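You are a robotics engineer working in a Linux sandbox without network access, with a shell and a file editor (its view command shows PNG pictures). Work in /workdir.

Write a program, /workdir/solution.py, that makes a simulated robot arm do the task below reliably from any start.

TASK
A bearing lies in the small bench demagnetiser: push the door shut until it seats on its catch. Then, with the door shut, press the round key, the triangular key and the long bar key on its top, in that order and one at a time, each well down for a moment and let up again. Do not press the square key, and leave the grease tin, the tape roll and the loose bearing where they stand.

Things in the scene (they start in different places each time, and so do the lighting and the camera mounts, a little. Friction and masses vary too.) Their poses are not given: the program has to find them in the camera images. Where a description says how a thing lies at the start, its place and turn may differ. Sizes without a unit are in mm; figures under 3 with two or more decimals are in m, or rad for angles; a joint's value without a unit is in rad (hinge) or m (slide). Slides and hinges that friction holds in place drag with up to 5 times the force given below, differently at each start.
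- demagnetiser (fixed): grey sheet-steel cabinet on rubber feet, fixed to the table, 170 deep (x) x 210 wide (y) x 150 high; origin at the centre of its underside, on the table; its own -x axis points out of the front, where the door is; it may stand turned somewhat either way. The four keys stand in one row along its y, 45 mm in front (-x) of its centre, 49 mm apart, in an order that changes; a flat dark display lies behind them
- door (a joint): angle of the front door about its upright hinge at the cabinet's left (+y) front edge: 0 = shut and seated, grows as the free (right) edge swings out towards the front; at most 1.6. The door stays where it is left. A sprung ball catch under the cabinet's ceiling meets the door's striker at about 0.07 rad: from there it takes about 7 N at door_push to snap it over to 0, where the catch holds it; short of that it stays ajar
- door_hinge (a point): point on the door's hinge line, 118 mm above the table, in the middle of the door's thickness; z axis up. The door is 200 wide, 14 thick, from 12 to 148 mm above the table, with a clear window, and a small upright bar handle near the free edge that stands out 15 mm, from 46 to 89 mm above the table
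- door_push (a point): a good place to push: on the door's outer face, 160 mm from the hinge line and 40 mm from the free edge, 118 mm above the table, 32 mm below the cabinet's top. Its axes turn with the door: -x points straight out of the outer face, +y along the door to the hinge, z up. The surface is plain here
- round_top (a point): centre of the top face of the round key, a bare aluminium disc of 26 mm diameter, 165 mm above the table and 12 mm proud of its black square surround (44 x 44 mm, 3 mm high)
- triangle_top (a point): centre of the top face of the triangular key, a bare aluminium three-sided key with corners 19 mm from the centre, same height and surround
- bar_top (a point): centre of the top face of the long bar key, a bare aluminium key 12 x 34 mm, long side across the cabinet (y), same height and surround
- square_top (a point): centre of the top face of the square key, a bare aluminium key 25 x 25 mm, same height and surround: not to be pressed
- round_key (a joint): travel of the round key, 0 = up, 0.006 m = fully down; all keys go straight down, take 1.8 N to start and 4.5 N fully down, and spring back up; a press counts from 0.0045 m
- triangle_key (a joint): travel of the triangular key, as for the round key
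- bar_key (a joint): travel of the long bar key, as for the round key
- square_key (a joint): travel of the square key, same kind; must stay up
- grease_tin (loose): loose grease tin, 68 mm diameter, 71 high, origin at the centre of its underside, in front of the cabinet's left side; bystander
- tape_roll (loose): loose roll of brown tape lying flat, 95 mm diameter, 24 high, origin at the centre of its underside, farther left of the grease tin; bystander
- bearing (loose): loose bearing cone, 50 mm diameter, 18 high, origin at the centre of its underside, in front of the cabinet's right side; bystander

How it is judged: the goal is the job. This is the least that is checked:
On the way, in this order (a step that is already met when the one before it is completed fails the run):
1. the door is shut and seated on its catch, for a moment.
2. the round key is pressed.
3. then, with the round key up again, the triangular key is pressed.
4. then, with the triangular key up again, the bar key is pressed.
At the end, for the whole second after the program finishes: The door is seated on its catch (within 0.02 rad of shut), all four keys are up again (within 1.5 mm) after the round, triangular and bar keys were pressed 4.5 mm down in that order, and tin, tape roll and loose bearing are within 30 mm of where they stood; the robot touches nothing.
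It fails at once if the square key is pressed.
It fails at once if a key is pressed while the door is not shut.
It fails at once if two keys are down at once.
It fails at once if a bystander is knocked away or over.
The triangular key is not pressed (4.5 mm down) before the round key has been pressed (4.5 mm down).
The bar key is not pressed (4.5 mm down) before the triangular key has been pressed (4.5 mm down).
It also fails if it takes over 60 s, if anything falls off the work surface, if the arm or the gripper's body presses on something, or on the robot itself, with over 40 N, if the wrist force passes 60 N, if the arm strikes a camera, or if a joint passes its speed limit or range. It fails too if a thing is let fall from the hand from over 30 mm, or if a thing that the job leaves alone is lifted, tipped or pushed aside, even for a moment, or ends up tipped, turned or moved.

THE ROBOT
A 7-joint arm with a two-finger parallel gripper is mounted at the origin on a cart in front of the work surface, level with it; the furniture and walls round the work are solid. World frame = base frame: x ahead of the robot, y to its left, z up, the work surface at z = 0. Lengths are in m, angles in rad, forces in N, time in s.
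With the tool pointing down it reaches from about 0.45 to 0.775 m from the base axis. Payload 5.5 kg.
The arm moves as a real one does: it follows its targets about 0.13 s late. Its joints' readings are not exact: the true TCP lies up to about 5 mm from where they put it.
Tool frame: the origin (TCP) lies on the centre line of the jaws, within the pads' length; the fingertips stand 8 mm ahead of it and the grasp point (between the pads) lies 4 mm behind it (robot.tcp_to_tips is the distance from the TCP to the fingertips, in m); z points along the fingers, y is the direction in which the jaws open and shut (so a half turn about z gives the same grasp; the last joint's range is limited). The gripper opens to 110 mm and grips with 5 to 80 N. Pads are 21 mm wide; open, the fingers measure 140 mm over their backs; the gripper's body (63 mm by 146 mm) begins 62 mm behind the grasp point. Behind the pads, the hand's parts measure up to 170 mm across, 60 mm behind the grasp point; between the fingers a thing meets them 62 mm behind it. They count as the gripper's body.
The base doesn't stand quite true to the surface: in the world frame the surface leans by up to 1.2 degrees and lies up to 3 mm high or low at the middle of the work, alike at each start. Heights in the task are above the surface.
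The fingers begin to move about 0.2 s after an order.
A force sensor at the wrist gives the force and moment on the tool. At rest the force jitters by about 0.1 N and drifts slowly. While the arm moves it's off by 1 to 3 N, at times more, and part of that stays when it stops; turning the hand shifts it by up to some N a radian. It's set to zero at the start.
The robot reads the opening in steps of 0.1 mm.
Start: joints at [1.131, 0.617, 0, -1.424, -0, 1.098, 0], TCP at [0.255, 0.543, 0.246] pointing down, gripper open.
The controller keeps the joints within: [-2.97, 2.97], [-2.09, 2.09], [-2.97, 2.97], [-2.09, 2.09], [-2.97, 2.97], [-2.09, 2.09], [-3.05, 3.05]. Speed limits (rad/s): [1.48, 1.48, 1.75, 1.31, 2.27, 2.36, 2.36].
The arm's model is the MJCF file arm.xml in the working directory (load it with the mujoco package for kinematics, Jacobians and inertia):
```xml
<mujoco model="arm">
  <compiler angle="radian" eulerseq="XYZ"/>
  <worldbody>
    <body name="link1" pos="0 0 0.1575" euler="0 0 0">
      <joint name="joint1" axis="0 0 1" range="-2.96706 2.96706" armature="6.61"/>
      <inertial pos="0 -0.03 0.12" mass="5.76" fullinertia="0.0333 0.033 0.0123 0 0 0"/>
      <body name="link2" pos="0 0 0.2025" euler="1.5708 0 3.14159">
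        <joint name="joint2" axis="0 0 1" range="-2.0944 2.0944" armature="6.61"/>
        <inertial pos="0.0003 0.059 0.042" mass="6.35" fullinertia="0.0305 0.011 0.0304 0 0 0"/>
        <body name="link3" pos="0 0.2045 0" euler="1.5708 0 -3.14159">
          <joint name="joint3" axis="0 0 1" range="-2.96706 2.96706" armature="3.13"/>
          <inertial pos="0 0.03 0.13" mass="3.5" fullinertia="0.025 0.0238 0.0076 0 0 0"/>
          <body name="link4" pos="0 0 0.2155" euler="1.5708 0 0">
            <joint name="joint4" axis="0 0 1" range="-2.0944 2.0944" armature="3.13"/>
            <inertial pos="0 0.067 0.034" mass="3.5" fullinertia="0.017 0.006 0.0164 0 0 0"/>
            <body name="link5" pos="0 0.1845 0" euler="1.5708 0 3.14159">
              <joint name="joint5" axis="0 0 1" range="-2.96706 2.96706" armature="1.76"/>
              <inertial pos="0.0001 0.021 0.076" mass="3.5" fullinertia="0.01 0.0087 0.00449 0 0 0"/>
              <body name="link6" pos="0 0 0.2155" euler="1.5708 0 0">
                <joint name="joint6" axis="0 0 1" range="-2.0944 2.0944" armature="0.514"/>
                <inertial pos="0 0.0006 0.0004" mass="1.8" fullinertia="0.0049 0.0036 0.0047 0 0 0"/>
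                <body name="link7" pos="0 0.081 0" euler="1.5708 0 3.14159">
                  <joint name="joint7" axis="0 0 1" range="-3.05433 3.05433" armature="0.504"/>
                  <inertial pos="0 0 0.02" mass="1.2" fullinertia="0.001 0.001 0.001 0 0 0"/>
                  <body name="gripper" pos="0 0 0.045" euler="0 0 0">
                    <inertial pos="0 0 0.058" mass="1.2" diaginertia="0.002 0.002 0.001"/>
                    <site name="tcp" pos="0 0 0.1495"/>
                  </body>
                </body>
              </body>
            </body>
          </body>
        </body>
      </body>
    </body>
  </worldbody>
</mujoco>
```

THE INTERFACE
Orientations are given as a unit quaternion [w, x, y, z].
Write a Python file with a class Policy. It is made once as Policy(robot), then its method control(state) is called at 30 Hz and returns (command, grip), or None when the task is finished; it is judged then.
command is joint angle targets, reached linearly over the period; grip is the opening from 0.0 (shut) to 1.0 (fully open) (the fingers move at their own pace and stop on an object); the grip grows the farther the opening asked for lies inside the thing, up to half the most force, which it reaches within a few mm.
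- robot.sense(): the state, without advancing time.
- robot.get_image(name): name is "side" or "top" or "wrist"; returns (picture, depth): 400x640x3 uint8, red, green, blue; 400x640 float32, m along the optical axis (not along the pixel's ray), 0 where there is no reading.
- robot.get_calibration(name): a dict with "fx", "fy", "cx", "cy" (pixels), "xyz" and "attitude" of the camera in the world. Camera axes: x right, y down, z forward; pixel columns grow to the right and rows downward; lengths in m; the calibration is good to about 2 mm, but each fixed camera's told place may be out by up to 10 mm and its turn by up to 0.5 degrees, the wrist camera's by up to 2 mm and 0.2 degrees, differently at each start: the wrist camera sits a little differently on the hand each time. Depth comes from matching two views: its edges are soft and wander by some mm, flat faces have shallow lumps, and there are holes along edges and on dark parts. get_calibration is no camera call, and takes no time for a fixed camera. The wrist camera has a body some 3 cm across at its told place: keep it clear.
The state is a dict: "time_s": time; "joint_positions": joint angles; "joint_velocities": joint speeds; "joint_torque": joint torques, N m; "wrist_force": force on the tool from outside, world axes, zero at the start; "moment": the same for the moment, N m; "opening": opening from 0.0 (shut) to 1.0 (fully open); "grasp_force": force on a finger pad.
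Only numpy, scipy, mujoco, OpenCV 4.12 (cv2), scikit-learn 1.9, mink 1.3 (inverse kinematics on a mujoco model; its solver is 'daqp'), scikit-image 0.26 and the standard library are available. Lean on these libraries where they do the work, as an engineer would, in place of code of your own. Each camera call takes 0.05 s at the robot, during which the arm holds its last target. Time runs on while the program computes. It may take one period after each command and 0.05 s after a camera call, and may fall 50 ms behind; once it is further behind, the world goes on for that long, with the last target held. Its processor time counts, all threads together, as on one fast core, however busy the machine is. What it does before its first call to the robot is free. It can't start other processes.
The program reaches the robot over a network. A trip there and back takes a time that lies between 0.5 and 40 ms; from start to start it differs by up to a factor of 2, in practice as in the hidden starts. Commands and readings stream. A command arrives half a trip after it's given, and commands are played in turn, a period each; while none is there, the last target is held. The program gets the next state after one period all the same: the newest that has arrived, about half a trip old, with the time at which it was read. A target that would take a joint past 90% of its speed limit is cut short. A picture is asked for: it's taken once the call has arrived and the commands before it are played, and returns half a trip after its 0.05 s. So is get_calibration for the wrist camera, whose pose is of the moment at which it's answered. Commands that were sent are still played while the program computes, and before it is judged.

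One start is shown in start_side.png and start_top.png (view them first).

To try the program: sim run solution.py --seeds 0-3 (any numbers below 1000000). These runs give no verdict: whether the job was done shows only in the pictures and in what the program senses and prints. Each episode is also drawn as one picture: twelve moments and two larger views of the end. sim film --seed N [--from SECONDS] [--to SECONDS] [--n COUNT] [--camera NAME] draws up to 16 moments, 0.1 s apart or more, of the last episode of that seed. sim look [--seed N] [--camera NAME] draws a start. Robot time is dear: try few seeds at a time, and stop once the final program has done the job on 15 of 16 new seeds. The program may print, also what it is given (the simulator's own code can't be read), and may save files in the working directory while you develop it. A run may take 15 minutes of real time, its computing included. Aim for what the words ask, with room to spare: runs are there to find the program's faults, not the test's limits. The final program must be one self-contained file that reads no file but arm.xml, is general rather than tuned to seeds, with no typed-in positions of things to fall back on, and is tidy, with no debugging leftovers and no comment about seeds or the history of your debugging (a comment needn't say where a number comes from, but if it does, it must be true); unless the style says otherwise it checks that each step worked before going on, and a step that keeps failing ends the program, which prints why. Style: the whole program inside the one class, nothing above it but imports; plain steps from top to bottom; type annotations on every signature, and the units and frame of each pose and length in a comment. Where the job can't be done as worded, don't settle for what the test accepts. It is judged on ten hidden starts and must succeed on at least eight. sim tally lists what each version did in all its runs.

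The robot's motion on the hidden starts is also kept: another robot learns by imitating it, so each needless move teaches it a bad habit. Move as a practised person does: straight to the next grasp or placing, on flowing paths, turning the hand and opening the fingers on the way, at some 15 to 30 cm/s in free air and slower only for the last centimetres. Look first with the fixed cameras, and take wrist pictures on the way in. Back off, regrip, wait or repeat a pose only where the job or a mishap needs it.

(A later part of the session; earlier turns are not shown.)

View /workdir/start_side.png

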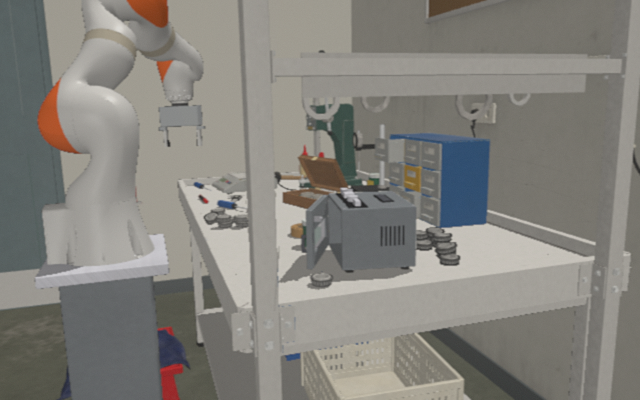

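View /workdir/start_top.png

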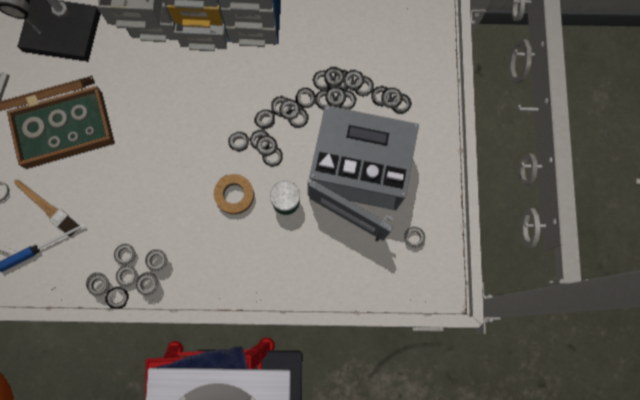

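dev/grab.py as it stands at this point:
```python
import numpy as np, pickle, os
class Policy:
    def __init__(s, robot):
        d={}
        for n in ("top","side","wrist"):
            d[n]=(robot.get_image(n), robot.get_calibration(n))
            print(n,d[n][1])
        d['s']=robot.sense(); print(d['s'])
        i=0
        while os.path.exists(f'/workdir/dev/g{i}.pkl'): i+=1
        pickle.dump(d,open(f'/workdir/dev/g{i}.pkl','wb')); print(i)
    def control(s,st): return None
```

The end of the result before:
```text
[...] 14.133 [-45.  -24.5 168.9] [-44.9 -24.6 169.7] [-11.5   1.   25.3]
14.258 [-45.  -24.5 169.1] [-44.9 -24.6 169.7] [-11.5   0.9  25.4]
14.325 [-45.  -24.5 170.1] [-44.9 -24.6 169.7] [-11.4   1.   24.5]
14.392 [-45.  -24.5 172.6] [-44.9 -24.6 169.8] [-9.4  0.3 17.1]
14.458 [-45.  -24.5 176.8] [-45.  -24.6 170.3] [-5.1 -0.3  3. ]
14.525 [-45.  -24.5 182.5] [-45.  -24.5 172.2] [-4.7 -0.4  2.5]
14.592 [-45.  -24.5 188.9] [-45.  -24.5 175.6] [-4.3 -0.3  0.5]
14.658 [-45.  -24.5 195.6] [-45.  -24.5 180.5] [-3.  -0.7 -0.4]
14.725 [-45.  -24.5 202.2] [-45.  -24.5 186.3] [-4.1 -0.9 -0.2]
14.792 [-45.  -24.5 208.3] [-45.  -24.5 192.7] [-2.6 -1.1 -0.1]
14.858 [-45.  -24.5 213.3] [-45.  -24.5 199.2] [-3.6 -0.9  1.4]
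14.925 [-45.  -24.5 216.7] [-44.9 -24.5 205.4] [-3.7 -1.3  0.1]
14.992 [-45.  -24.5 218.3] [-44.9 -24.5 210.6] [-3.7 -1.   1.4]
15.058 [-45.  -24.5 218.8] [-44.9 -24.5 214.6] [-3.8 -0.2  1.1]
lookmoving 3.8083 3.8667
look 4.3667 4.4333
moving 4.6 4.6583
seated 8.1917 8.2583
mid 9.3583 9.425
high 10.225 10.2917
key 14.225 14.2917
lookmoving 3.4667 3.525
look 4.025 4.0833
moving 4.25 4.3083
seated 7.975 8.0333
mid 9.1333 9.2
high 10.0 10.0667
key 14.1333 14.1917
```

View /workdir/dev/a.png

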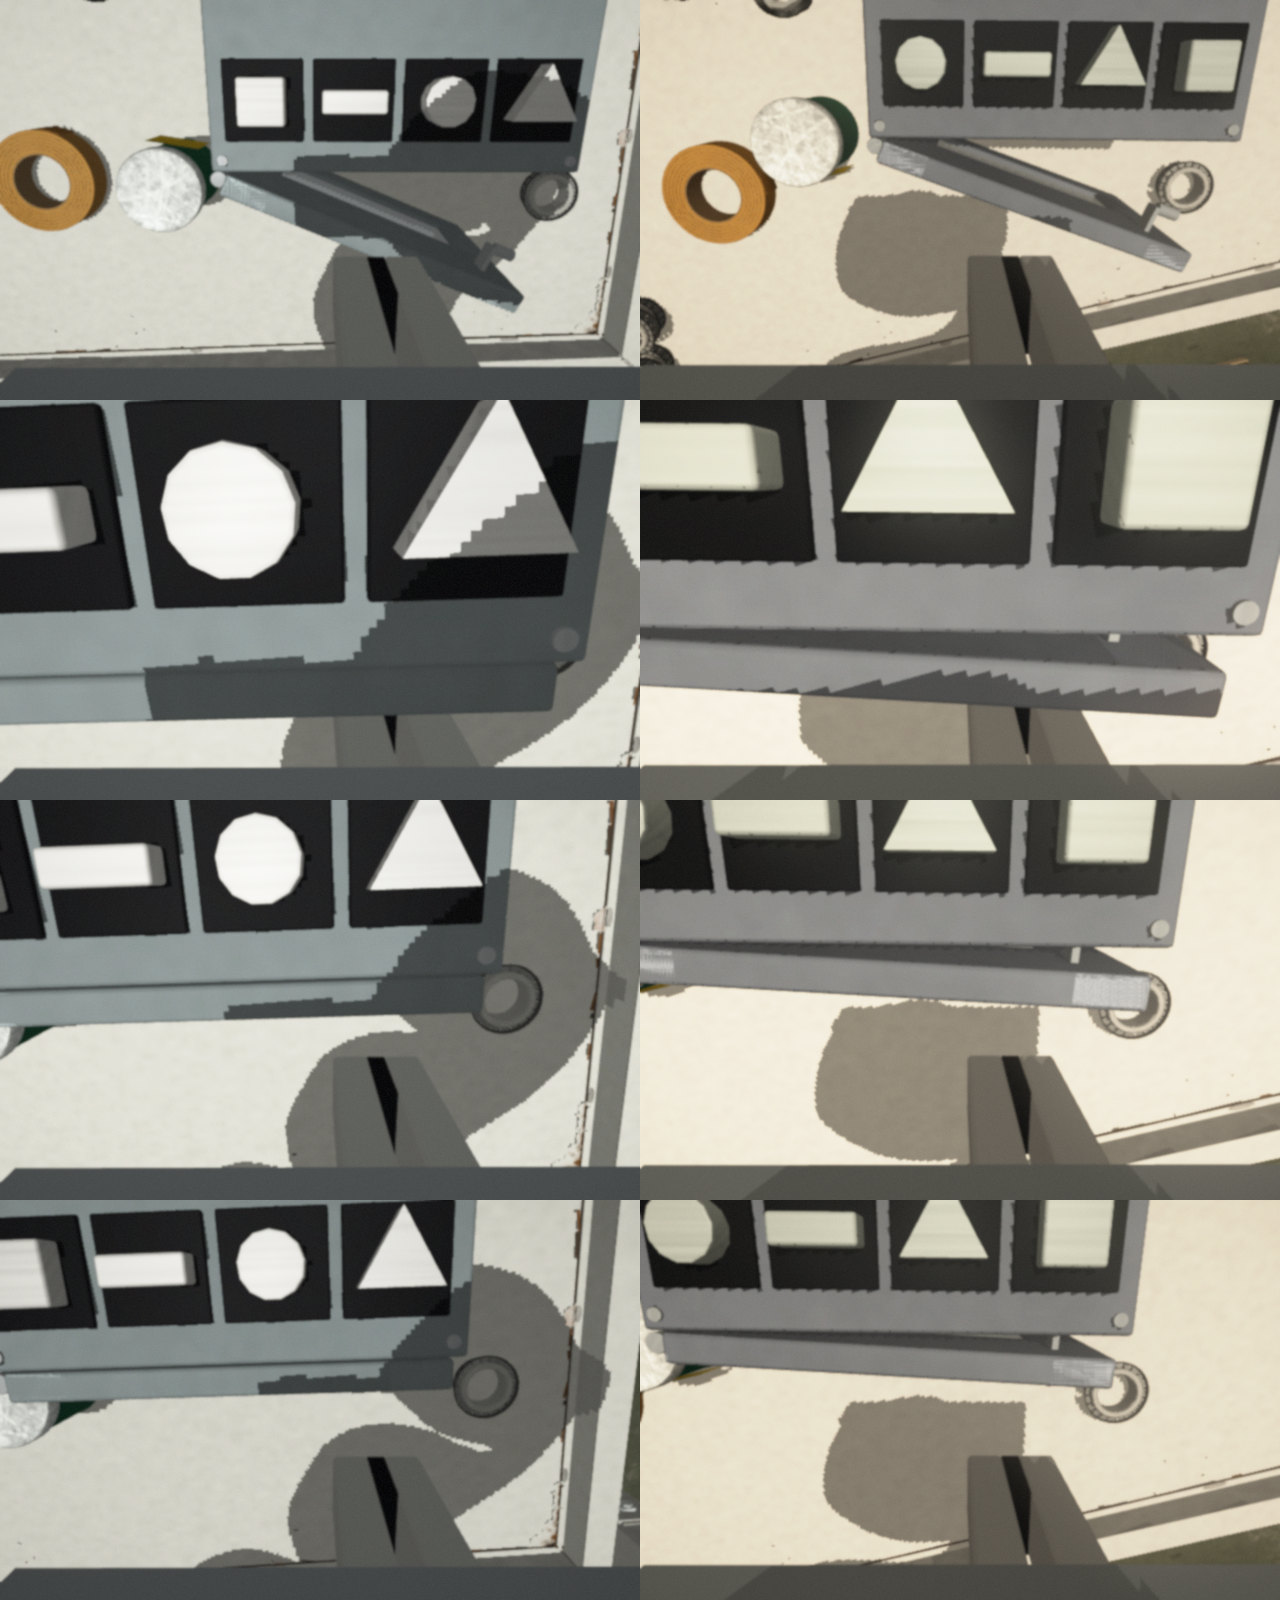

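```bash
cd /workdir; cat > solution.py <<'E'
from collections.abc import Generator, Iterator
from typing import Any

import cv2
import mink
import mujoco
import numpy as np
from scipy.ndimage import gaussian_filter1d, maximum_filter
from scipy.optimize import linear_sum_assignment
from scipy.spatial.transform import Rotation


class Policy:
    """Shuts the demagnetiser's door and presses three keys, with the shut fingertips.

    Lengths are in m, angles in rad, forces in N and times in s unless marked otherwise.
    World frame: the robot's base. Cabinet frame: origin at the centre of the cabinet's
    underside, x to its back, y to its left, z up.
    A "frame" is the cabinet's [x, y, z, yaw] in the world frame.
    A "pose" is the TCP's [x, y, z, yaw] in the cabinet frame, with the fingers pointing
    down; at yaw 0 the jaws lie along y and the wrist camera is on the +x side.
    A "leg" is a pose to go to and the speed on the way there (m/s).
    """

    PERIOD = 1 / 30  # s
    TRIES = 2  # for each step

    # The cabinet (m, cabinet frame).
    SIZE = (0.170, 0.210)  # along x and y
    TOP_Z = 0.150
    HINGE = np.array([-0.092, 0.100, 0.118])  # at the height of the push
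    PUSH_RADIUS = 0.160  # from the hinge, along the door
    PUSH_OFFSET = 0.0175  # door's mid-plane to TCP in contact: half a door and half a pad
    KEY_X = -0.045
    KEY_YS = 0.049 * np.array([-1.5, -0.5, 0.5, 1.5])
    KEY_Z = 0.165  # top faces
    KEY_HEIGHT = 0.012  # above the surrounds
    KEY_OUTLINES = {  # corners [x, y] about the key's centre, mm
        "round": cv2.ellipse2Poly((0, 0), (1300, 1300), 0, 0, 360, 15) / 100,
        "triangle": np.array([[19, 0], [-9.5, 16.5], [-9.5, -16.5]]),
        "bar": np.array([[6, 17], [-6, 17], [-6, -17], [6, -17]]),
        "square": 12.5 * np.array([[1, 1], [-1, 1], [-1, -1], [1, -1]]),
    }
    KEY_ORDER = ("round", "triangle", "bar")

    # The motion.
    LOOK = np.array([-0.105, 0.0, 0.260, 0.0])  # pose with all keys in the wrist camera's view
    CLEAR_Z = 0.195  # m, cabinet frame: TCP height that clears the door and the keys
    FAST, BRISK, NEAR, FEEL, CREEP = 0.30, 0.20, 0.10, 0.02, 0.005  # m/s

    # ------------------------------------------------------------------ the job

    def __init__(self, robot: Any) -> None:
        model = mujoco.MjModel.from_xml_path("arm.xml")
        self.commanded = mink.Configuration(model)
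        self.measured = mink.Configuration(model)
        # Position outweighs orientation, so the hand leans a little where the door lies
        # nearer to the base than an upright hand can reach.
        self.hand = mink.FrameTask("tcp", "site", position_cost=1.0, orientation_cost=0.02)
        self.elbow_up = mink.PostureTask(model, cost=[0, 0, 0.01, 0, 0, 0, 0])
        self.elbow_up.set_target(np.zeros(model.nq))
        self.limits = [mink.ConfigurationLimit(model, gain=0.1, min_distance_from_limits=0.04)]

        self.robot = robot
        self.state: dict[str, Any] = robot.sense()
        self.commanded.update(self.state["joint_positions"])
        self.tips = robot.tcp_to_tips  # m, along the fingers
        self.camera_mount = np.eye(4)  # wrist camera in the tool frame (m)
        self.seen_frame = np.zeros(4)  # the cabinet's frame as last seen
        self.frame = np.zeros(4)  # the frame the arm moves in; eases over to the one seen
        self.pose = np.zeros(4)  # the pose last commanded
        self.key_y: dict[str, float] = {}  # each key's y (m, cabinet frame)
        self.job = self.do_job()

    def control(self, state: dict[str, Any]) -> tuple[np.ndarray, float] | None:
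        self.state = state
        try:
            return next(self.job), 0.0
        except StopIteration:
            print("Done: the door is seated and the round, triangular and bar keys were pressed.")
        except RuntimeError as reason:
            print(f"Stopped: {reason}.")
        return None

    def do_job(self) -> Iterator[np.ndarray]:
        """Yields the joint targets, one for each period."""
        door_angle = self.find_cabinet()
        yield from self.approach_door(door_angle)
        yield from self.seat_door()
        for name in self.KEY_ORDER:
            yield from self.press_key(name)
        yield from self.move(self.way_up())

    def approach_door(self, door_angle: float) -> Iterator[np.ndarray]:
        """Swings over the keys, reads them in passing and pushes the door up to its catch."""
        outside = self.door_pose(door_angle, gap=0.030)
        legs = self.swing_to(self.LOOK)
        legs += [(self.at_height(outside, self.CLEAR_Z), self.BRISK), (outside, self.BRISK)]
        legs += [(self.door_pose(a), self.NEAR) for a in np.linspace(door_angle, 0.14, 6)]
        legs += [(self.door_pose(0.0), self.FEEL)]
        path = self.plan(legs)
        look = np.argmax(path[:, 1] < self.LOOK[1] + 0.01)
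        yield from self.follow(path[:look])

        if not self.read_keys():
            yield from self.move([(self.LOOK + [0.01, 0.01, 0.04, 0.0], self.NEAR)])
            yield from self.hold(0.3)
            if not self.read_keys():
                raise RuntimeError("the wrist camera cannot tell the four keys apart")
            path, look = self.plan(legs[-9:]), 0
        yield from self.follow(path[look:np.argmax(-path[:, 3] * (path[:, 2] < 0.13) > 0)])

    def seat_door(self) -> Iterator[np.ndarray]:
        yield from ()
E
cat > solution.py <<'E'
from collections.abc import Generator, Iterator
from typing import Any

import cv2
import mink
import mujoco
import numpy as np
from scipy.ndimage import gaussian_filter1d, maximum_filter
from scipy.optimize import linear_sum_assignment
from scipy.spatial.transform import Rotation


class Policy:
    """Shuts the demagnetiser's door and presses three keys, with the shut fingertips.

    Lengths are in m, angles in rad, forces in N and times in s unless marked otherwise.
    World frame: the robot's base. Cabinet frame: origin at the centre of the cabinet's
    underside, x to its back, y to its left, z up.
    A "frame" is the cabinet's [x, y, z, yaw] in the world frame.
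    A "pose" is the TCP's [x, y, z, yaw] in the cabinet frame, with the fingers pointing
    down; at yaw 0 the jaws lie along y and the wrist camera is on the +x side.
    A "leg" is a pose to go to and the speed on the way there (m/s).
    """

    PERIOD = 1 / 30  # s
    TRIES = 2  # for each step

    # The cabinet (m, cabinet frame).
    SIZE = (0.170, 0.210)  # along x and y
    TOP_Z = 0.150
    HINGE = np.array([-0.092, 0.100, 0.118])  # at the height of the push
    PUSH_RADIUS = 0.160  # from the hinge, along the door
    PUSH_OFFSET = 0.0175  # door's mid-plane to TCP in contact: half a door and half a pad
    KEY_X = -0.045
    KEY_YS = 0.049 * np.array([-1.5, -0.5, 0.5, 1.5])
    KEY_Z = 0.165  # top faces
    KEY_HEIGHT = 0.012  # above the surrounds
    KEY_OUTLINES = {  # corners [x, y] about the key's centre, mm
        "round": cv2.ellipse2Poly((0, 0), (1300, 1300), 0, 0, 360, 15) / 100,
        "triangle": np.array([[19, 0], [-9.5, 16.5], [-9.5, -16.5]]),
        "bar": np.array([[6, 17], [-6, 17], [-6, -17], [6, -17]]),
        "square": 12.5 * np.array([[1, 1], [-1, 1], [-1, -1], [1, -1]]),
    }
    KEY_ORDER = ("round", "triangle", "bar")

    # The motion.
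    LOOK = np.array([-0.105, 0.0, 0.260, 0.0])  # pose with all keys in the wrist camera's view
    CLEAR_Z = 0.195  # m, cabinet frame: TCP height that clears the door and the keys
    FAST, BRISK, NEAR, FEEL, CREEP = 0.30, 0.20, 0.10, 0.02, 0.005  # m/s
    INWARD = np.array([1.0, 0.0, 0.0])  # cabinet frame: the way the door is seated
    DOWN = np.array([0.0, 0.0, -1.0])  # cabinet frame: the way the keys are pressed

    def __init__(self, robot: Any) -> None:
        model = mujoco.MjModel.from_xml_path("arm.xml")
        self.commanded = mink.Configuration(model)
        self.measured = mink.Configuration(model)
        # Position outweighs orientation, so the hand leans a little where the door lies
        # nearer to the base than an upright hand can reach.
        self.hand = mink.FrameTask("tcp", "site", position_cost=1.0, orientation_cost=0.02)
        self.elbow_up = mink.PostureTask(model, cost=[0, 0, 0.01, 0, 0, 0, 0])
        self.elbow_up.set_target(np.zeros(model.nq))
        self.limits = [mink.ConfigurationLimit(model, gain=0.1, min_distance_from_limits=0.04)]

        self.robot = robot
        self.state: dict[str, Any] = robot.sense()
        self.commanded.update(self.state["joint_positions"])
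        self.camera_mount = (  # the wrist camera in the tool frame (4x4, m)
            np.linalg.inv(self.tool_in_world(self.commanded.q))
            @ self.camera_in_world(robot.get_calibration("wrist")))
        self.wrist_lens = robot.get_calibration("wrist")
        self.seen_frame = np.zeros(4)  # the cabinet's frame as last seen
        self.frame = np.zeros(4)  # the frame the arm moves in; eases over to the one seen
        self.pose = np.zeros(4)  # the pose last commanded
        self.key_y: dict[str, float] = {}  # each key's y (m, cabinet frame)
        self.job = self.do_job()

    def control(self, state: dict[str, Any]) -> tuple[np.ndarray, float] | None:
        self.state = state
        try:
            return next(self.job), 0.0
        except StopIteration:
            print("Done: the door is seated and the round, triangular and bar keys were pressed.")
        except RuntimeError as reason:
            print(f"Stopped: {reason}.")
        return None

    # ---------------------------------------------------------------- the job
    # Each step yields joint targets, one for each period.

    def do_job(self) -> Iterator[np.ndarray]:
        door_angle = self.find_cabinet()
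        way_to_door = yield from self.swing_over_keys(door_angle)
        yield from self.shut_door(way_to_door)
        for name in self.KEY_ORDER:
            yield from self.press_key(name)
        yield from self.follow(self.plan([(self.at_height(self.pose, 0.22), self.BRISK)]))

    def swing_over_keys(self, door_angle: float) -> Generator[np.ndarray, None, np.ndarray]:
        """Reads the keys in passing. Returns the rest of the path, up to the door's seat."""
        outside = self.door_pose(door_angle, gap=0.030)
        push = [(self.at_height(outside, self.CLEAR_Z), self.BRISK), (outside, self.BRISK)]
        push += [(self.door_pose(a), self.NEAR) for a in np.linspace(door_angle, 0.13, 6)]
        push += [(self.door_pose(0.0), self.FEEL)]

        path = self.plan(self.arc_to(self.LOOK) + push)
        look = np.argmax(path[:, 1] < self.LOOK[1] + 0.01)
        yield from self.follow(path[:look])
        if self.read_keys():
            return path[look:]

        higher = self.LOOK + [0.01, 0.0, 0.04, 0.0]
        yield from self.follow(self.plan([(higher, self.NEAR)]))
        yield from self.hold(0.3)
        if self.read_keys():
            return self.plan(push)
        raise RuntimeError("the wrist camera cannot make out the four keys")

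    def shut_door(self, path: np.ndarray) -> Iterator[np.ndarray]:
        """Pushes the door along a path of poses, over its catch and against its frame."""
        seat = self.door_pose(0.0)
        for _ in range(self.TRIES):
            # The catch is met 11 mm short of the seat; the force before it is the zero.
            slow = np.argmax((path[:, 0] > seat[0] - 0.020) & (path[:, 2] < self.TOP_Z))
            yield from self.follow(path[:slow])
            free = []
            for pose in path[slow:]:
                if self.tcp()[0] < seat[0] - 0.014:
                    free.append(self.resistance(self.INWARD))
                zero = float(np.median(free[-5:]))
                if pose[0] > seat[0] - 0.003 or self.resistance(self.INWARD) - zero > 20.0:
                    break
                yield self.command(pose)

            firm = yield from self.creep_to_stop(self.INWARD, zero + 12.0, reach=0.010)
            short = seat[0] - self.tcp()[0]
            if firm and abs(short) < 0.005:
                return
            path = self.plan([(self.door_pose(0.20), self.NEAR), (self.door_pose(0.13), self.NEAR),
                              (seat, self.FEEL)])
            back = np.argmin(path[:, 0])
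            yield from self.follow(path[:back])
            path = path[back:]
        raise RuntimeError(f"the door does not seat (the push ended {short * 1e3:.0f} mm short)")

    def press_key(self, name: str) -> Iterator[np.ndarray]:
        """Goes over to a key, feels for its top and holds it down on its stop for a moment."""
        touch = np.array([self.KEY_X, self.key_y[name], self.KEY_Z + self.robot.tcp_to_tips, 0.0])
        for _ in range(self.TRIES):
            path = self.plan(self.way_up() + [
                (self.at_height(touch, self.CLEAR_Z), self.BRISK),
                (self.at_height(touch, touch[2] + 0.007), self.NEAR),
                (self.at_height(touch, touch[2] - 0.014), self.FEEL)])
            slow = np.flatnonzero(path[:, 2] > touch[2] + 0.010)[-1]
            yield from self.follow(path[:slow])

            # The key's top is the last height at which its spring was not yet felt.
            free, top = [], touch[2]
            for pose in path[slow:]:
                height, force = self.tcp()[2], self.resistance(self.DOWN)
                if height > touch[2] + 0.004 or not free:
                    free.append(force)
                zero = float(np.median(free[-6:]))
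                if force - zero < 1.2:
                    top = min(height, touch[2] + 0.004)
                if pose[2] < top - 0.0055 or force - zero > 7.0:
                    break
                yield self.command(pose)

            firm = yield from self.creep_to_stop(self.DOWN, zero + 7.0, reach=0.010)
            travel = top - self.tcp()[2]
            if firm and travel > 0.0045:
                yield from self.hold(0.25)
                return
        yield from self.follow(self.plan(self.way_up()))
        raise RuntimeError(f"the {name} key does not go down to its stop")

    # ---------------------------------------------------------------- seeing

    def find_cabinet(self) -> float:
        """Sets the cabinet's frame from the top camera. Returns the door's angle."""
        lens = self.robot.get_calibration("top")
        for _ in range(self.TRIES):
            _, depth = self.robot.get_image("top")
            points = self.point_cloud(depth, lens, self.camera_in_world(lens))  # world frame
            level = (np.abs(points[..., 2] - self.TOP_Z) < 0.03).astype(np.uint8)
            level = cv2.morphologyEx(level, cv2.MORPH_CLOSE, np.ones((3, 3)))
            # Opening with a disc wider than the door leaves the cabinet's top alone.
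            disc = cv2.getStructuringElement(cv2.MORPH_ELLIPSE, (21, 21))
            count, labels = cv2.connectedComponents(cv2.morphologyEx(level, cv2.MORPH_OPEN, disc))
            for label in range(1, count):
                top = points[(labels == label) & (depth > 0)]
                centre, sides, degrees = cv2.minAreaRect(top[:, :2].astype(np.float32))
                if np.allclose(sorted(sides), self.SIZE, atol=0.025):
                    yaw = np.radians(degrees + (90 if sides[0] > sides[1] else 0))
                    yaw = (yaw + np.pi / 2) % np.pi - np.pi / 2  # the door faces the robot
                    self.start_in(np.array([*centre, np.median(top[:, 2]) - self.TOP_Z, yaw]))
                    return self.find_door(points[level > 0])
        raise RuntimeError("the top camera does not show the cabinet")

    def find_door(self, points: np.ndarray) -> float:
        """The door's angle, from points (world frame) at about the height of its top edge."""
        x, y, z = (self.to_cabinet(points) - self.HINGE).T
        radius, angle = np.hypot(x, y), np.arctan2(-x, -y)
        edge = (radius > 0.09) & (radius < 0.17) & (angle > 0) & (angle < 1.7) & (z > 0.015)
        if edge.sum() < 20:
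            raise RuntimeError("the top camera does not show the door")
        return max(float(np.median(angle[edge])), 0.15)

    def read_keys(self) -> bool:
        """Names the keys and corrects the cabinet's frame from one wrist picture."""
        before = self.state
        picture, depth = self.robot.get_image("wrist")
        after = self.robot.sense()
        # The arm is still moving: take its joints as they were when the 0.05 s call began.
        share = np.clip(0.05 / max(after["time_s"] - before["time_s"], 0.05), 0.0, 1.0)
        joints = share * before["joint_positions"] + (1 - share) * after["joint_positions"]
        camera = self.tool_in_world(joints) @ self.camera_mount  # world frame

        # The height of the cabinet's top, from the points on it around the keys.
        x, y, z = self.to_cabinet(self.point_cloud(depth, self.wrist_lens, camera, 4)).reshape(-1, 3).T
        on_top = (np.abs(x) < 0.08) & (np.abs(y) < 0.10) & (np.abs(z - self.TOP_Z) < 0.03)
        if on_top.sum() < 200:
            return False
        rise = np.percentile(z[on_top], 25) - self.TOP_Z

        # Match every shape at every place in the row, then pair shapes and places.
        eye = self.to_cabinet(camera[:3, 3]) - [0.0, 0.0, rise]  # cabinet frame
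        search = 30  # mm, each way
        scores = np.array([
            [cv2.matchTemplate(view, self.key_template(outline, key_y, eye), cv2.TM_CCOEFF_NORMED)
             for outline in self.KEY_OUTLINES.values()]
            for key_y in self.KEY_YS
            for view in [self.view_from_above(picture, camera, key_y, rise, 20 + search)]])
        row = maximum_filter(scores.max(axis=1), (1, 7, 7)).sum(axis=0)
        shift = np.unravel_index(row.argmax(), row.shape)
        scores[..., np.abs(np.indices(row.shape).T - shift).T.max(axis=0) > 7] = -1.0
        best = scores.max(axis=(2, 3))
        places, shapes = linear_sum_assignment(best, maximize=True)
        if best[places, shapes].min() < 0.7 or np.any(best.argmax(axis=1) != shapes):
            return False

        # Fit the row to the four centres (m, in the frame used so far).
        peaks = [np.unravel_index(s.argmax(), s.shape) for s in scores[places, shapes]]
        centres = (np.array(peaks)[:, ::-1] - search) / 1e3
        centres += np.column_stack([np.full(4, self.KEY_X), self.KEY_YS])
        along, middle = np.polyfit(self.KEY_YS, centres, 1)
        turn = np.arctan2(-along[0], along[1])
        origin = np.array([*middle, rise]) - self.yaw_matrix(turn) @ [self.KEY_X, 0.0, 0.0]
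        self.seen_frame = np.append(self.to_world(origin), self.frame[3] + turn)
        names = list(self.KEY_OUTLINES)
        self.key_y = {names[shape]: key_y for shape, key_y in zip(shapes, self.KEY_YS)}
        return True

    def view_from_above(self, picture: np.ndarray, camera: np.ndarray, key_y: float,
                        rise: float, half: int) -> np.ndarray:
        """Log brightness in the plane of the key tops, raised by `rise` (m), for `half` mm
        around one key: 1 mm to the pixel, columns along the cabinet's x, rows along its y."""
        corner = self.to_world(np.array([self.KEY_X - half / 1e3, key_y - half / 1e3,
                                         self.KEY_Z + rise]))
        plane = np.column_stack([self.yaw_matrix(self.frame[3])[:, :2] / 1e3,
                                 corner - camera[:3, 3]])
        lens = self.wrist_lens
        project = np.array([[lens["fx"], 0, lens["cx"]], [0, lens["fy"], lens["cy"]], [0, 0, 1]])
        view = cv2.warpPerspective(
            cv2.cvtColor(picture, cv2.COLOR_RGB2GRAY), project @ camera[:3, :3].T @ plane,
            (2 * half + 1, 2 * half + 1), flags=cv2.INTER_LINEAR | cv2.WARP_INVERSE_MAP,
            borderMode=cv2.BORDER_REPLICATE)
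        return np.log(view.astype(np.float32) + 10.0)

    def key_template(self, outline: np.ndarray, key_y: float, eye: np.ndarray) -> np.ndarray:
        """A bright key, flanks included, on black, as seen from `eye` (m, cabinet frame)."""
        to_eye = eye - [self.KEY_X, key_y, self.KEY_Z]
        foot = outline + (1e3 * to_eye[:2] - outline) * self.KEY_HEIGHT / (to_eye[2] + self.KEY_HEIGHT)
        hull = cv2.convexHull(np.round((np.vstack([outline, foot]) + 20.5) * 4 - 0.5).astype(np.int32))
        fine = cv2.fillConvexPoly(np.zeros((164, 164), np.float32), hull, 1.0)
        return cv2.resize(fine, (41, 41), interpolation=cv2.INTER_AREA)

    @staticmethod
    def point_cloud(depth: np.ndarray, lens: dict[str, Any], camera: np.ndarray,
                    stride: int = 1) -> np.ndarray:
        """Each pixel's point (m, world frame); pixels without depth land on the camera."""
        v, u = np.mgrid[:depth.shape[0]:stride, :depth.shape[1]:stride]
        z = depth[::stride, ::stride]
        rays = np.dstack([(u - lens["cx"]) / lens["fx"] * z, (v - lens["cy"]) / lens["fy"] * z, z])
        return rays @ camera[:3, :3].T + camera[:3, 3]

    # ---------------------------------------------------------------- paths

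    def door_pose(self, angle: float, gap: float = 0.0) -> np.ndarray:
        """The pose `gap` (m) outside the push point of the door when it stands at `angle`."""
        arm = [-self.PUSH_OFFSET - gap, -self.PUSH_RADIUS, 0.002]  # from the hinge, door's axes
        return np.append(self.HINGE + self.yaw_matrix(-angle) @ arm, -angle)

    @staticmethod
    def at_height(pose: np.ndarray, z: float) -> np.ndarray:
        return np.array([pose[0], pose[1], z, pose[3]])

    def way_up(self) -> list[tuple[np.ndarray, float]]:
        """Legs from the door or from a key up to the clear height."""
        if self.pose[2] > self.TOP_Z:
            return [(self.at_height(self.pose, self.CLEAR_Z), self.NEAR)]
        off_door = self.pose + [-0.012, 0.0, 0.004, 0.0]
        return [(off_door, self.NEAR), (self.at_height(off_door, self.CLEAR_Z), self.BRISK)]

    def arc_to(self, goal: np.ndarray) -> list[tuple[np.ndarray, float]]:
        """Legs that swing about the robot's base to a pose, easing off towards the end."""
        ends = []
        for pose in (self.pose, goal):
            x, y, z = self.to_world(pose[:3])
            ends.append([np.hypot(x, y), np.arctan2(y, x), z, pose[3]])
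        steps = np.linspace(*ends, 21)[1:]
        speeds = np.interp(np.arange(20), [16, 19], [self.FAST, self.BRISK])
        return [(np.append(self.to_cabinet(self.yaw_matrix(bearing) @ [radius, 0.0, z]), yaw), speed)
                for (radius, bearing, z, yaw), speed in zip(steps, speeds)]

    def plan(self, legs: list[tuple[np.ndarray, float]]) -> np.ndarray:
        """One pose for each period along the legs, with corners and speed changes rounded."""
        poses = np.array([self.pose] + [pose for pose, _ in legs])
        lengths = np.linalg.norm(np.diff(poses[:, :3], axis=0), axis=1)
        times = np.append(0.0, np.cumsum(lengths / [speed for _, speed in legs]))
        ticks = np.arange(-5 * self.PERIOD, times[-1] + 7 * self.PERIOD, self.PERIOD)
        path = np.column_stack([np.interp(ticks, times, column) for column in poses.T])
        return gaussian_filter1d(path, sigma=3, radius=6, axis=0, mode="nearest")

    # ---------------------------------------------------------------- moving and feeling

    def follow(self, path: np.ndarray) -> Iterator[np.ndarray]:
        """Follows poses along which nothing should resist much."""
        for pose in path:
            if np.linalg.norm(self.state["wrist_force"]) > 35.0:
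                raise RuntimeError("the hand ran into something")
            yield self.command(pose)

    def hold(self, seconds: float) -> Iterator[np.ndarray]:
        for _ in range(round(seconds / self.PERIOD)):
            yield self.command(self.pose)

    def creep_to_stop(self, direction: np.ndarray, force: float,
                      reach: float) -> Generator[np.ndarray, None, bool]:
        """Creeps up to `reach` (m) in a direction (cabinet frame). True once `force` resists."""
        step = np.append(direction * self.CREEP * self.PERIOD, 0.0)
        for _ in range(round(reach / self.CREEP / self.PERIOD)):
            if self.resistance(direction) > force:
                # The target runs ahead of the stiff arm: take it back to a light pressure.
                lead = (self.pose[:3] - self.tcp()) @ direction
                yield self.command(self.pose - np.append(direction * (lead - 0.0003), 0.0))
                return True
            yield self.command(self.pose + step)
        return False

    def command(self, pose: np.ndarray) -> np.ndarray:
        """The joint targets for a pose."""
        self.pose = pose
        self.frame += 0.15 * (self.seen_frame - self.frame)
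        attitude = self.yaw_matrix(self.frame[3] + pose[3]) @ np.diag([-1.0, 1.0, -1.0])
        self.hand.set_target(mink.SE3.from_rotation_and_translation(
            mink.SO3.from_matrix(attitude), self.to_world(pose[:3])))
        for _ in range(2):
            velocity = mink.solve_ik(self.commanded, [self.hand, self.elbow_up], self.PERIOD,
                                     "daqp", damping=1e-8, limits=self.limits)
            self.commanded.integrate_inplace(velocity, self.PERIOD)
        return self.commanded.q.copy()

    def resistance(self, direction: np.ndarray) -> float:
        """The wrist force against a direction (cabinet frame)."""
        return float(-self.state["wrist_force"] @ self.yaw_matrix(self.frame[3]) @ direction)

    def tcp(self) -> np.ndarray:
        """Where the TCP is now (m, cabinet frame)."""
        return self.to_cabinet(self.tool_in_world(self.state["joint_positions"])[:3, 3])

    # ---------------------------------------------------------------- frames

    def start_in(self, frame: np.ndarray) -> None:
        """Takes up a cabinet frame and expresses the hand's present pose in it."""
        self.frame, self.seen_frame = frame.copy(), frame.copy()
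        tool = self.tool_in_world(self.state["joint_positions"])
        self.pose = np.append(self.tcp(), np.arctan2(-tool[1, 0], -tool[0, 0]) - frame[3])

    def tool_in_world(self, joints: np.ndarray) -> np.ndarray:
        """The tool frame in the world frame (4x4, m)."""
        self.measured.update(joints)
        return self.measured.get_transform_frame_to_world("tcp", "site").as_matrix()

    @staticmethod
    def camera_in_world(calibration: dict[str, Any]) -> np.ndarray:
        """A camera's frame in the world frame (4x4, m)."""
        return mink.SE3(np.concatenate([calibration["attitude"], calibration["xyz"]])).as_matrix()

    def to_world(self, points: np.ndarray) -> np.ndarray:
        """Points (m) from the cabinet frame to the world frame."""
        return points @ self.yaw_matrix(self.frame[3]).T + self.frame[:3]

    def to_cabinet(self, points: np.ndarray) -> np.ndarray:
        """Points (m) from the world frame to the cabinet frame."""
        return (points - self.frame[:3]) @ self.yaw_matrix(self.frame[3])

    @staticmethod
    def yaw_matrix(yaw: float) -> np.ndarray:
        return Rotation.from_euler("z", yaw).as_matrix()
E
cat > dev/off.py <<'E'
import sys,pickle,numpy as np,time
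sys.path.insert(0,'.')
src=open('solution.py').read().replace("        if best[places, shapes].min()","        print(best.round(2), 'rise',rise)\n        if best[places, shapes].min()").replace("        turn = np.arctan2(-along","        print('scale',np.hypot(*along),(centres*1e3).round(1).tolist())\n        turn = np.arctan2(-along")
exec(src)
np.set_printoptions(precision=4,suppress=True)
class Rb:
    tcp_to_tips=.008
    def sense(s): return s.st
    def get_calibration(s,n): return s.c[n]
    def get_image(s,n): return s.im[n]
for i in range(8):
    g=pickle.load(open(f'dev/g{i}.pkl','rb'));r=Rb();r.st=g['s'];r.c={n:g[n][1] for n in('top','wrist')};r.im={'top':g['top'][0]}
    p=Policy(r);t=time.time();print(p.find_cabinet(),p.frame,time.time()-t)
for t in('2574','2522'):
    g=pickle.load(open(f'dev/r_{t}.pkl','rb'));_,im,c,wc,st=g['pics'][0]
    r=Rb();r.st=st;r.c={'top':c,'wrist':wc};r.im={'top':im}
    p=Policy(r);print(p.find_cabinet(),p.frame)
    for n,im,s0,s1 in g['pics'][1:4]:
        r.im['wrist']=im;r.st=s1;p.state=s0;t=time.time();print(n,p.read_keys(),p.seen_frame,list(p.key_y),time.time()-t)
    p.frame=p.seen_frame
    n,im,s0,s1=g['pics'][4];p.state=s0;print('seat',p.tcp())
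    n,im,s0,s1=g['pics'][-1];p.state=s0;print('key',p.tcp())
E
python dev/off.py
```

```text
0.5116260723444683 [ 0.5895 -0.3318  0.0072 -0.0246] 0.02438187599182129
0.40007316742037574 [ 0.566  -0.2802 -0.0076 -0.271 ] 0.022110939025878906
0.34286848732609443 [ 0.5075 -0.3201  0.0053 -0.1644] 0.025233030319213867
0.5203905249810172 [ 0.582  -0.2698  0.0081 -0.3307] 0.02276301383972168
0.3254041988582175 [ 0.6148 -0.2993  0.0051 -0.3338] 0.02240753173828125
0.43501852012113024 [ 0.5386 -0.2465 -0.0081 -0.5474] 0.02241206169128418
0.5365242107256165 [ 0.5948 -0.3431 -0.0074 -0.173 ] 0.02262425422668457
0.4429256445318194 [ 0.5647 -0.3397  0.001  -0.3912] 0.021643877029418945
0.48189042093125606 [ 0.5888 -0.3302  0.0071 -0.0544]
[[0.54 0.74 0.41 0.47]
 [0.87 0.7  0.53 0.75]
 [0.54 0.55 0.95 0.44]
 [0.85 0.67 0.44 0.91]] rise -0.002724442880939676
scale 0.9918367346938768 [[-55.0, -71.5], [-55.0, -21.5], [-55.0, 26.5], [-55.0, 74.5]]
lookmoving True [ 0.5789 -0.3277  0.0043 -0.0544] ['triangle', 'round', 'bar', 'square'] 0.005721330642700195
[[0.54 0.74 0.41 0.48]
 [0.87 0.71 0.54 0.77]
 [0.54 0.55 0.95 0.43]
 [0.84 0.67 0.44 0.9 ]] rise -0.002645018676682459
scale 0.993911075158528 [[-55.0, -71.5], [-55.0, -22.5], [-56.0, 26.5], [-56.0, 74.5]]
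look True [ 0.5784 -0.3275  0.0044 -0.0462] ['triangle', 'round', 'bar', 'square'] 0.0044498443603515625
[[0.55 0.74 0.4  0.48]
 [0.87 0.71 0.54 0.77]
 [0.54 0.55 0.95 0.44]
 [0.85 0.67 0.44 0.9 ]] rise -0.0027026698769694324
scale 0.9938964084872379 [[-55.0, -71.5], [-55.0, -22.5], [-55.0, 26.5], [-56.0, 74.5]]
moving True [ 0.5787 -0.3276  0.0044 -0.0482] ['triangle', 'round', 'bar', 'square'] 0.0042247772216796875
seat [-0.1082 -0.0593  0.1154]
key [-0.0354 -0.0257  0.1664]
0.3900717524778377 [ 0.5649 -0.2791 -0.0077 -0.2761]
[[0.73 0.59 0.39 0.75]
 [0.67 0.88 0.56 0.59]
 [0.55 0.54 0.97 0.44]
 [0.95 0.76 0.54 0.82]] rise 0.009848368782225586
scale 1.0041148161100373 [[-40.0, -82.5], [-40.0, -34.5], [-39.0, 16.5], [-39.0, 64.5]]
lookmoving True [ 0.5676 -0.2896  0.0021 -0.2843] ['square', 'triangle', 'bar', 'round'] 0.004797935485839844
[[0.74 0.6  0.4  0.76]
 [0.68 0.89 0.57 0.61]
 [0.54 0.54 0.97 0.43]
 [0.93 0.76 0.53 0.81]] rise 0.009930836707185142
scale 1.0041148161100373 [[-40.0, -82.5], [-40.0, -34.5], [-39.0, 16.5], [-39.0, 64.5]]
look True [ 0.5676 -0.2896  0.0022 -0.2843] ['square', 'triangle', 'bar', 'round'] 0.0043375492095947266
[[0.74 0.6  0.4  0.76]
 [0.68 0.89 0.57 0.6 ]
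 [0.53 0.54 0.97 0.43]
 [0.94 0.76 0.53 0.81]] rise 0.009896758393077798
scale 1.0041148161100373 [[-40.0, -82.5], [-40.0, -34.5], [-39.0, 16.5], [-39.0, 64.5]]
moving True [ 0.5676 -0.2896  0.0022 -0.2843] ['square', 'triangle', 'bar', 'round'] 0.004237651824951172
seat [-0.1153 -0.0506  0.1178]
key [-0.0519 -0.0149  0.1675]
```

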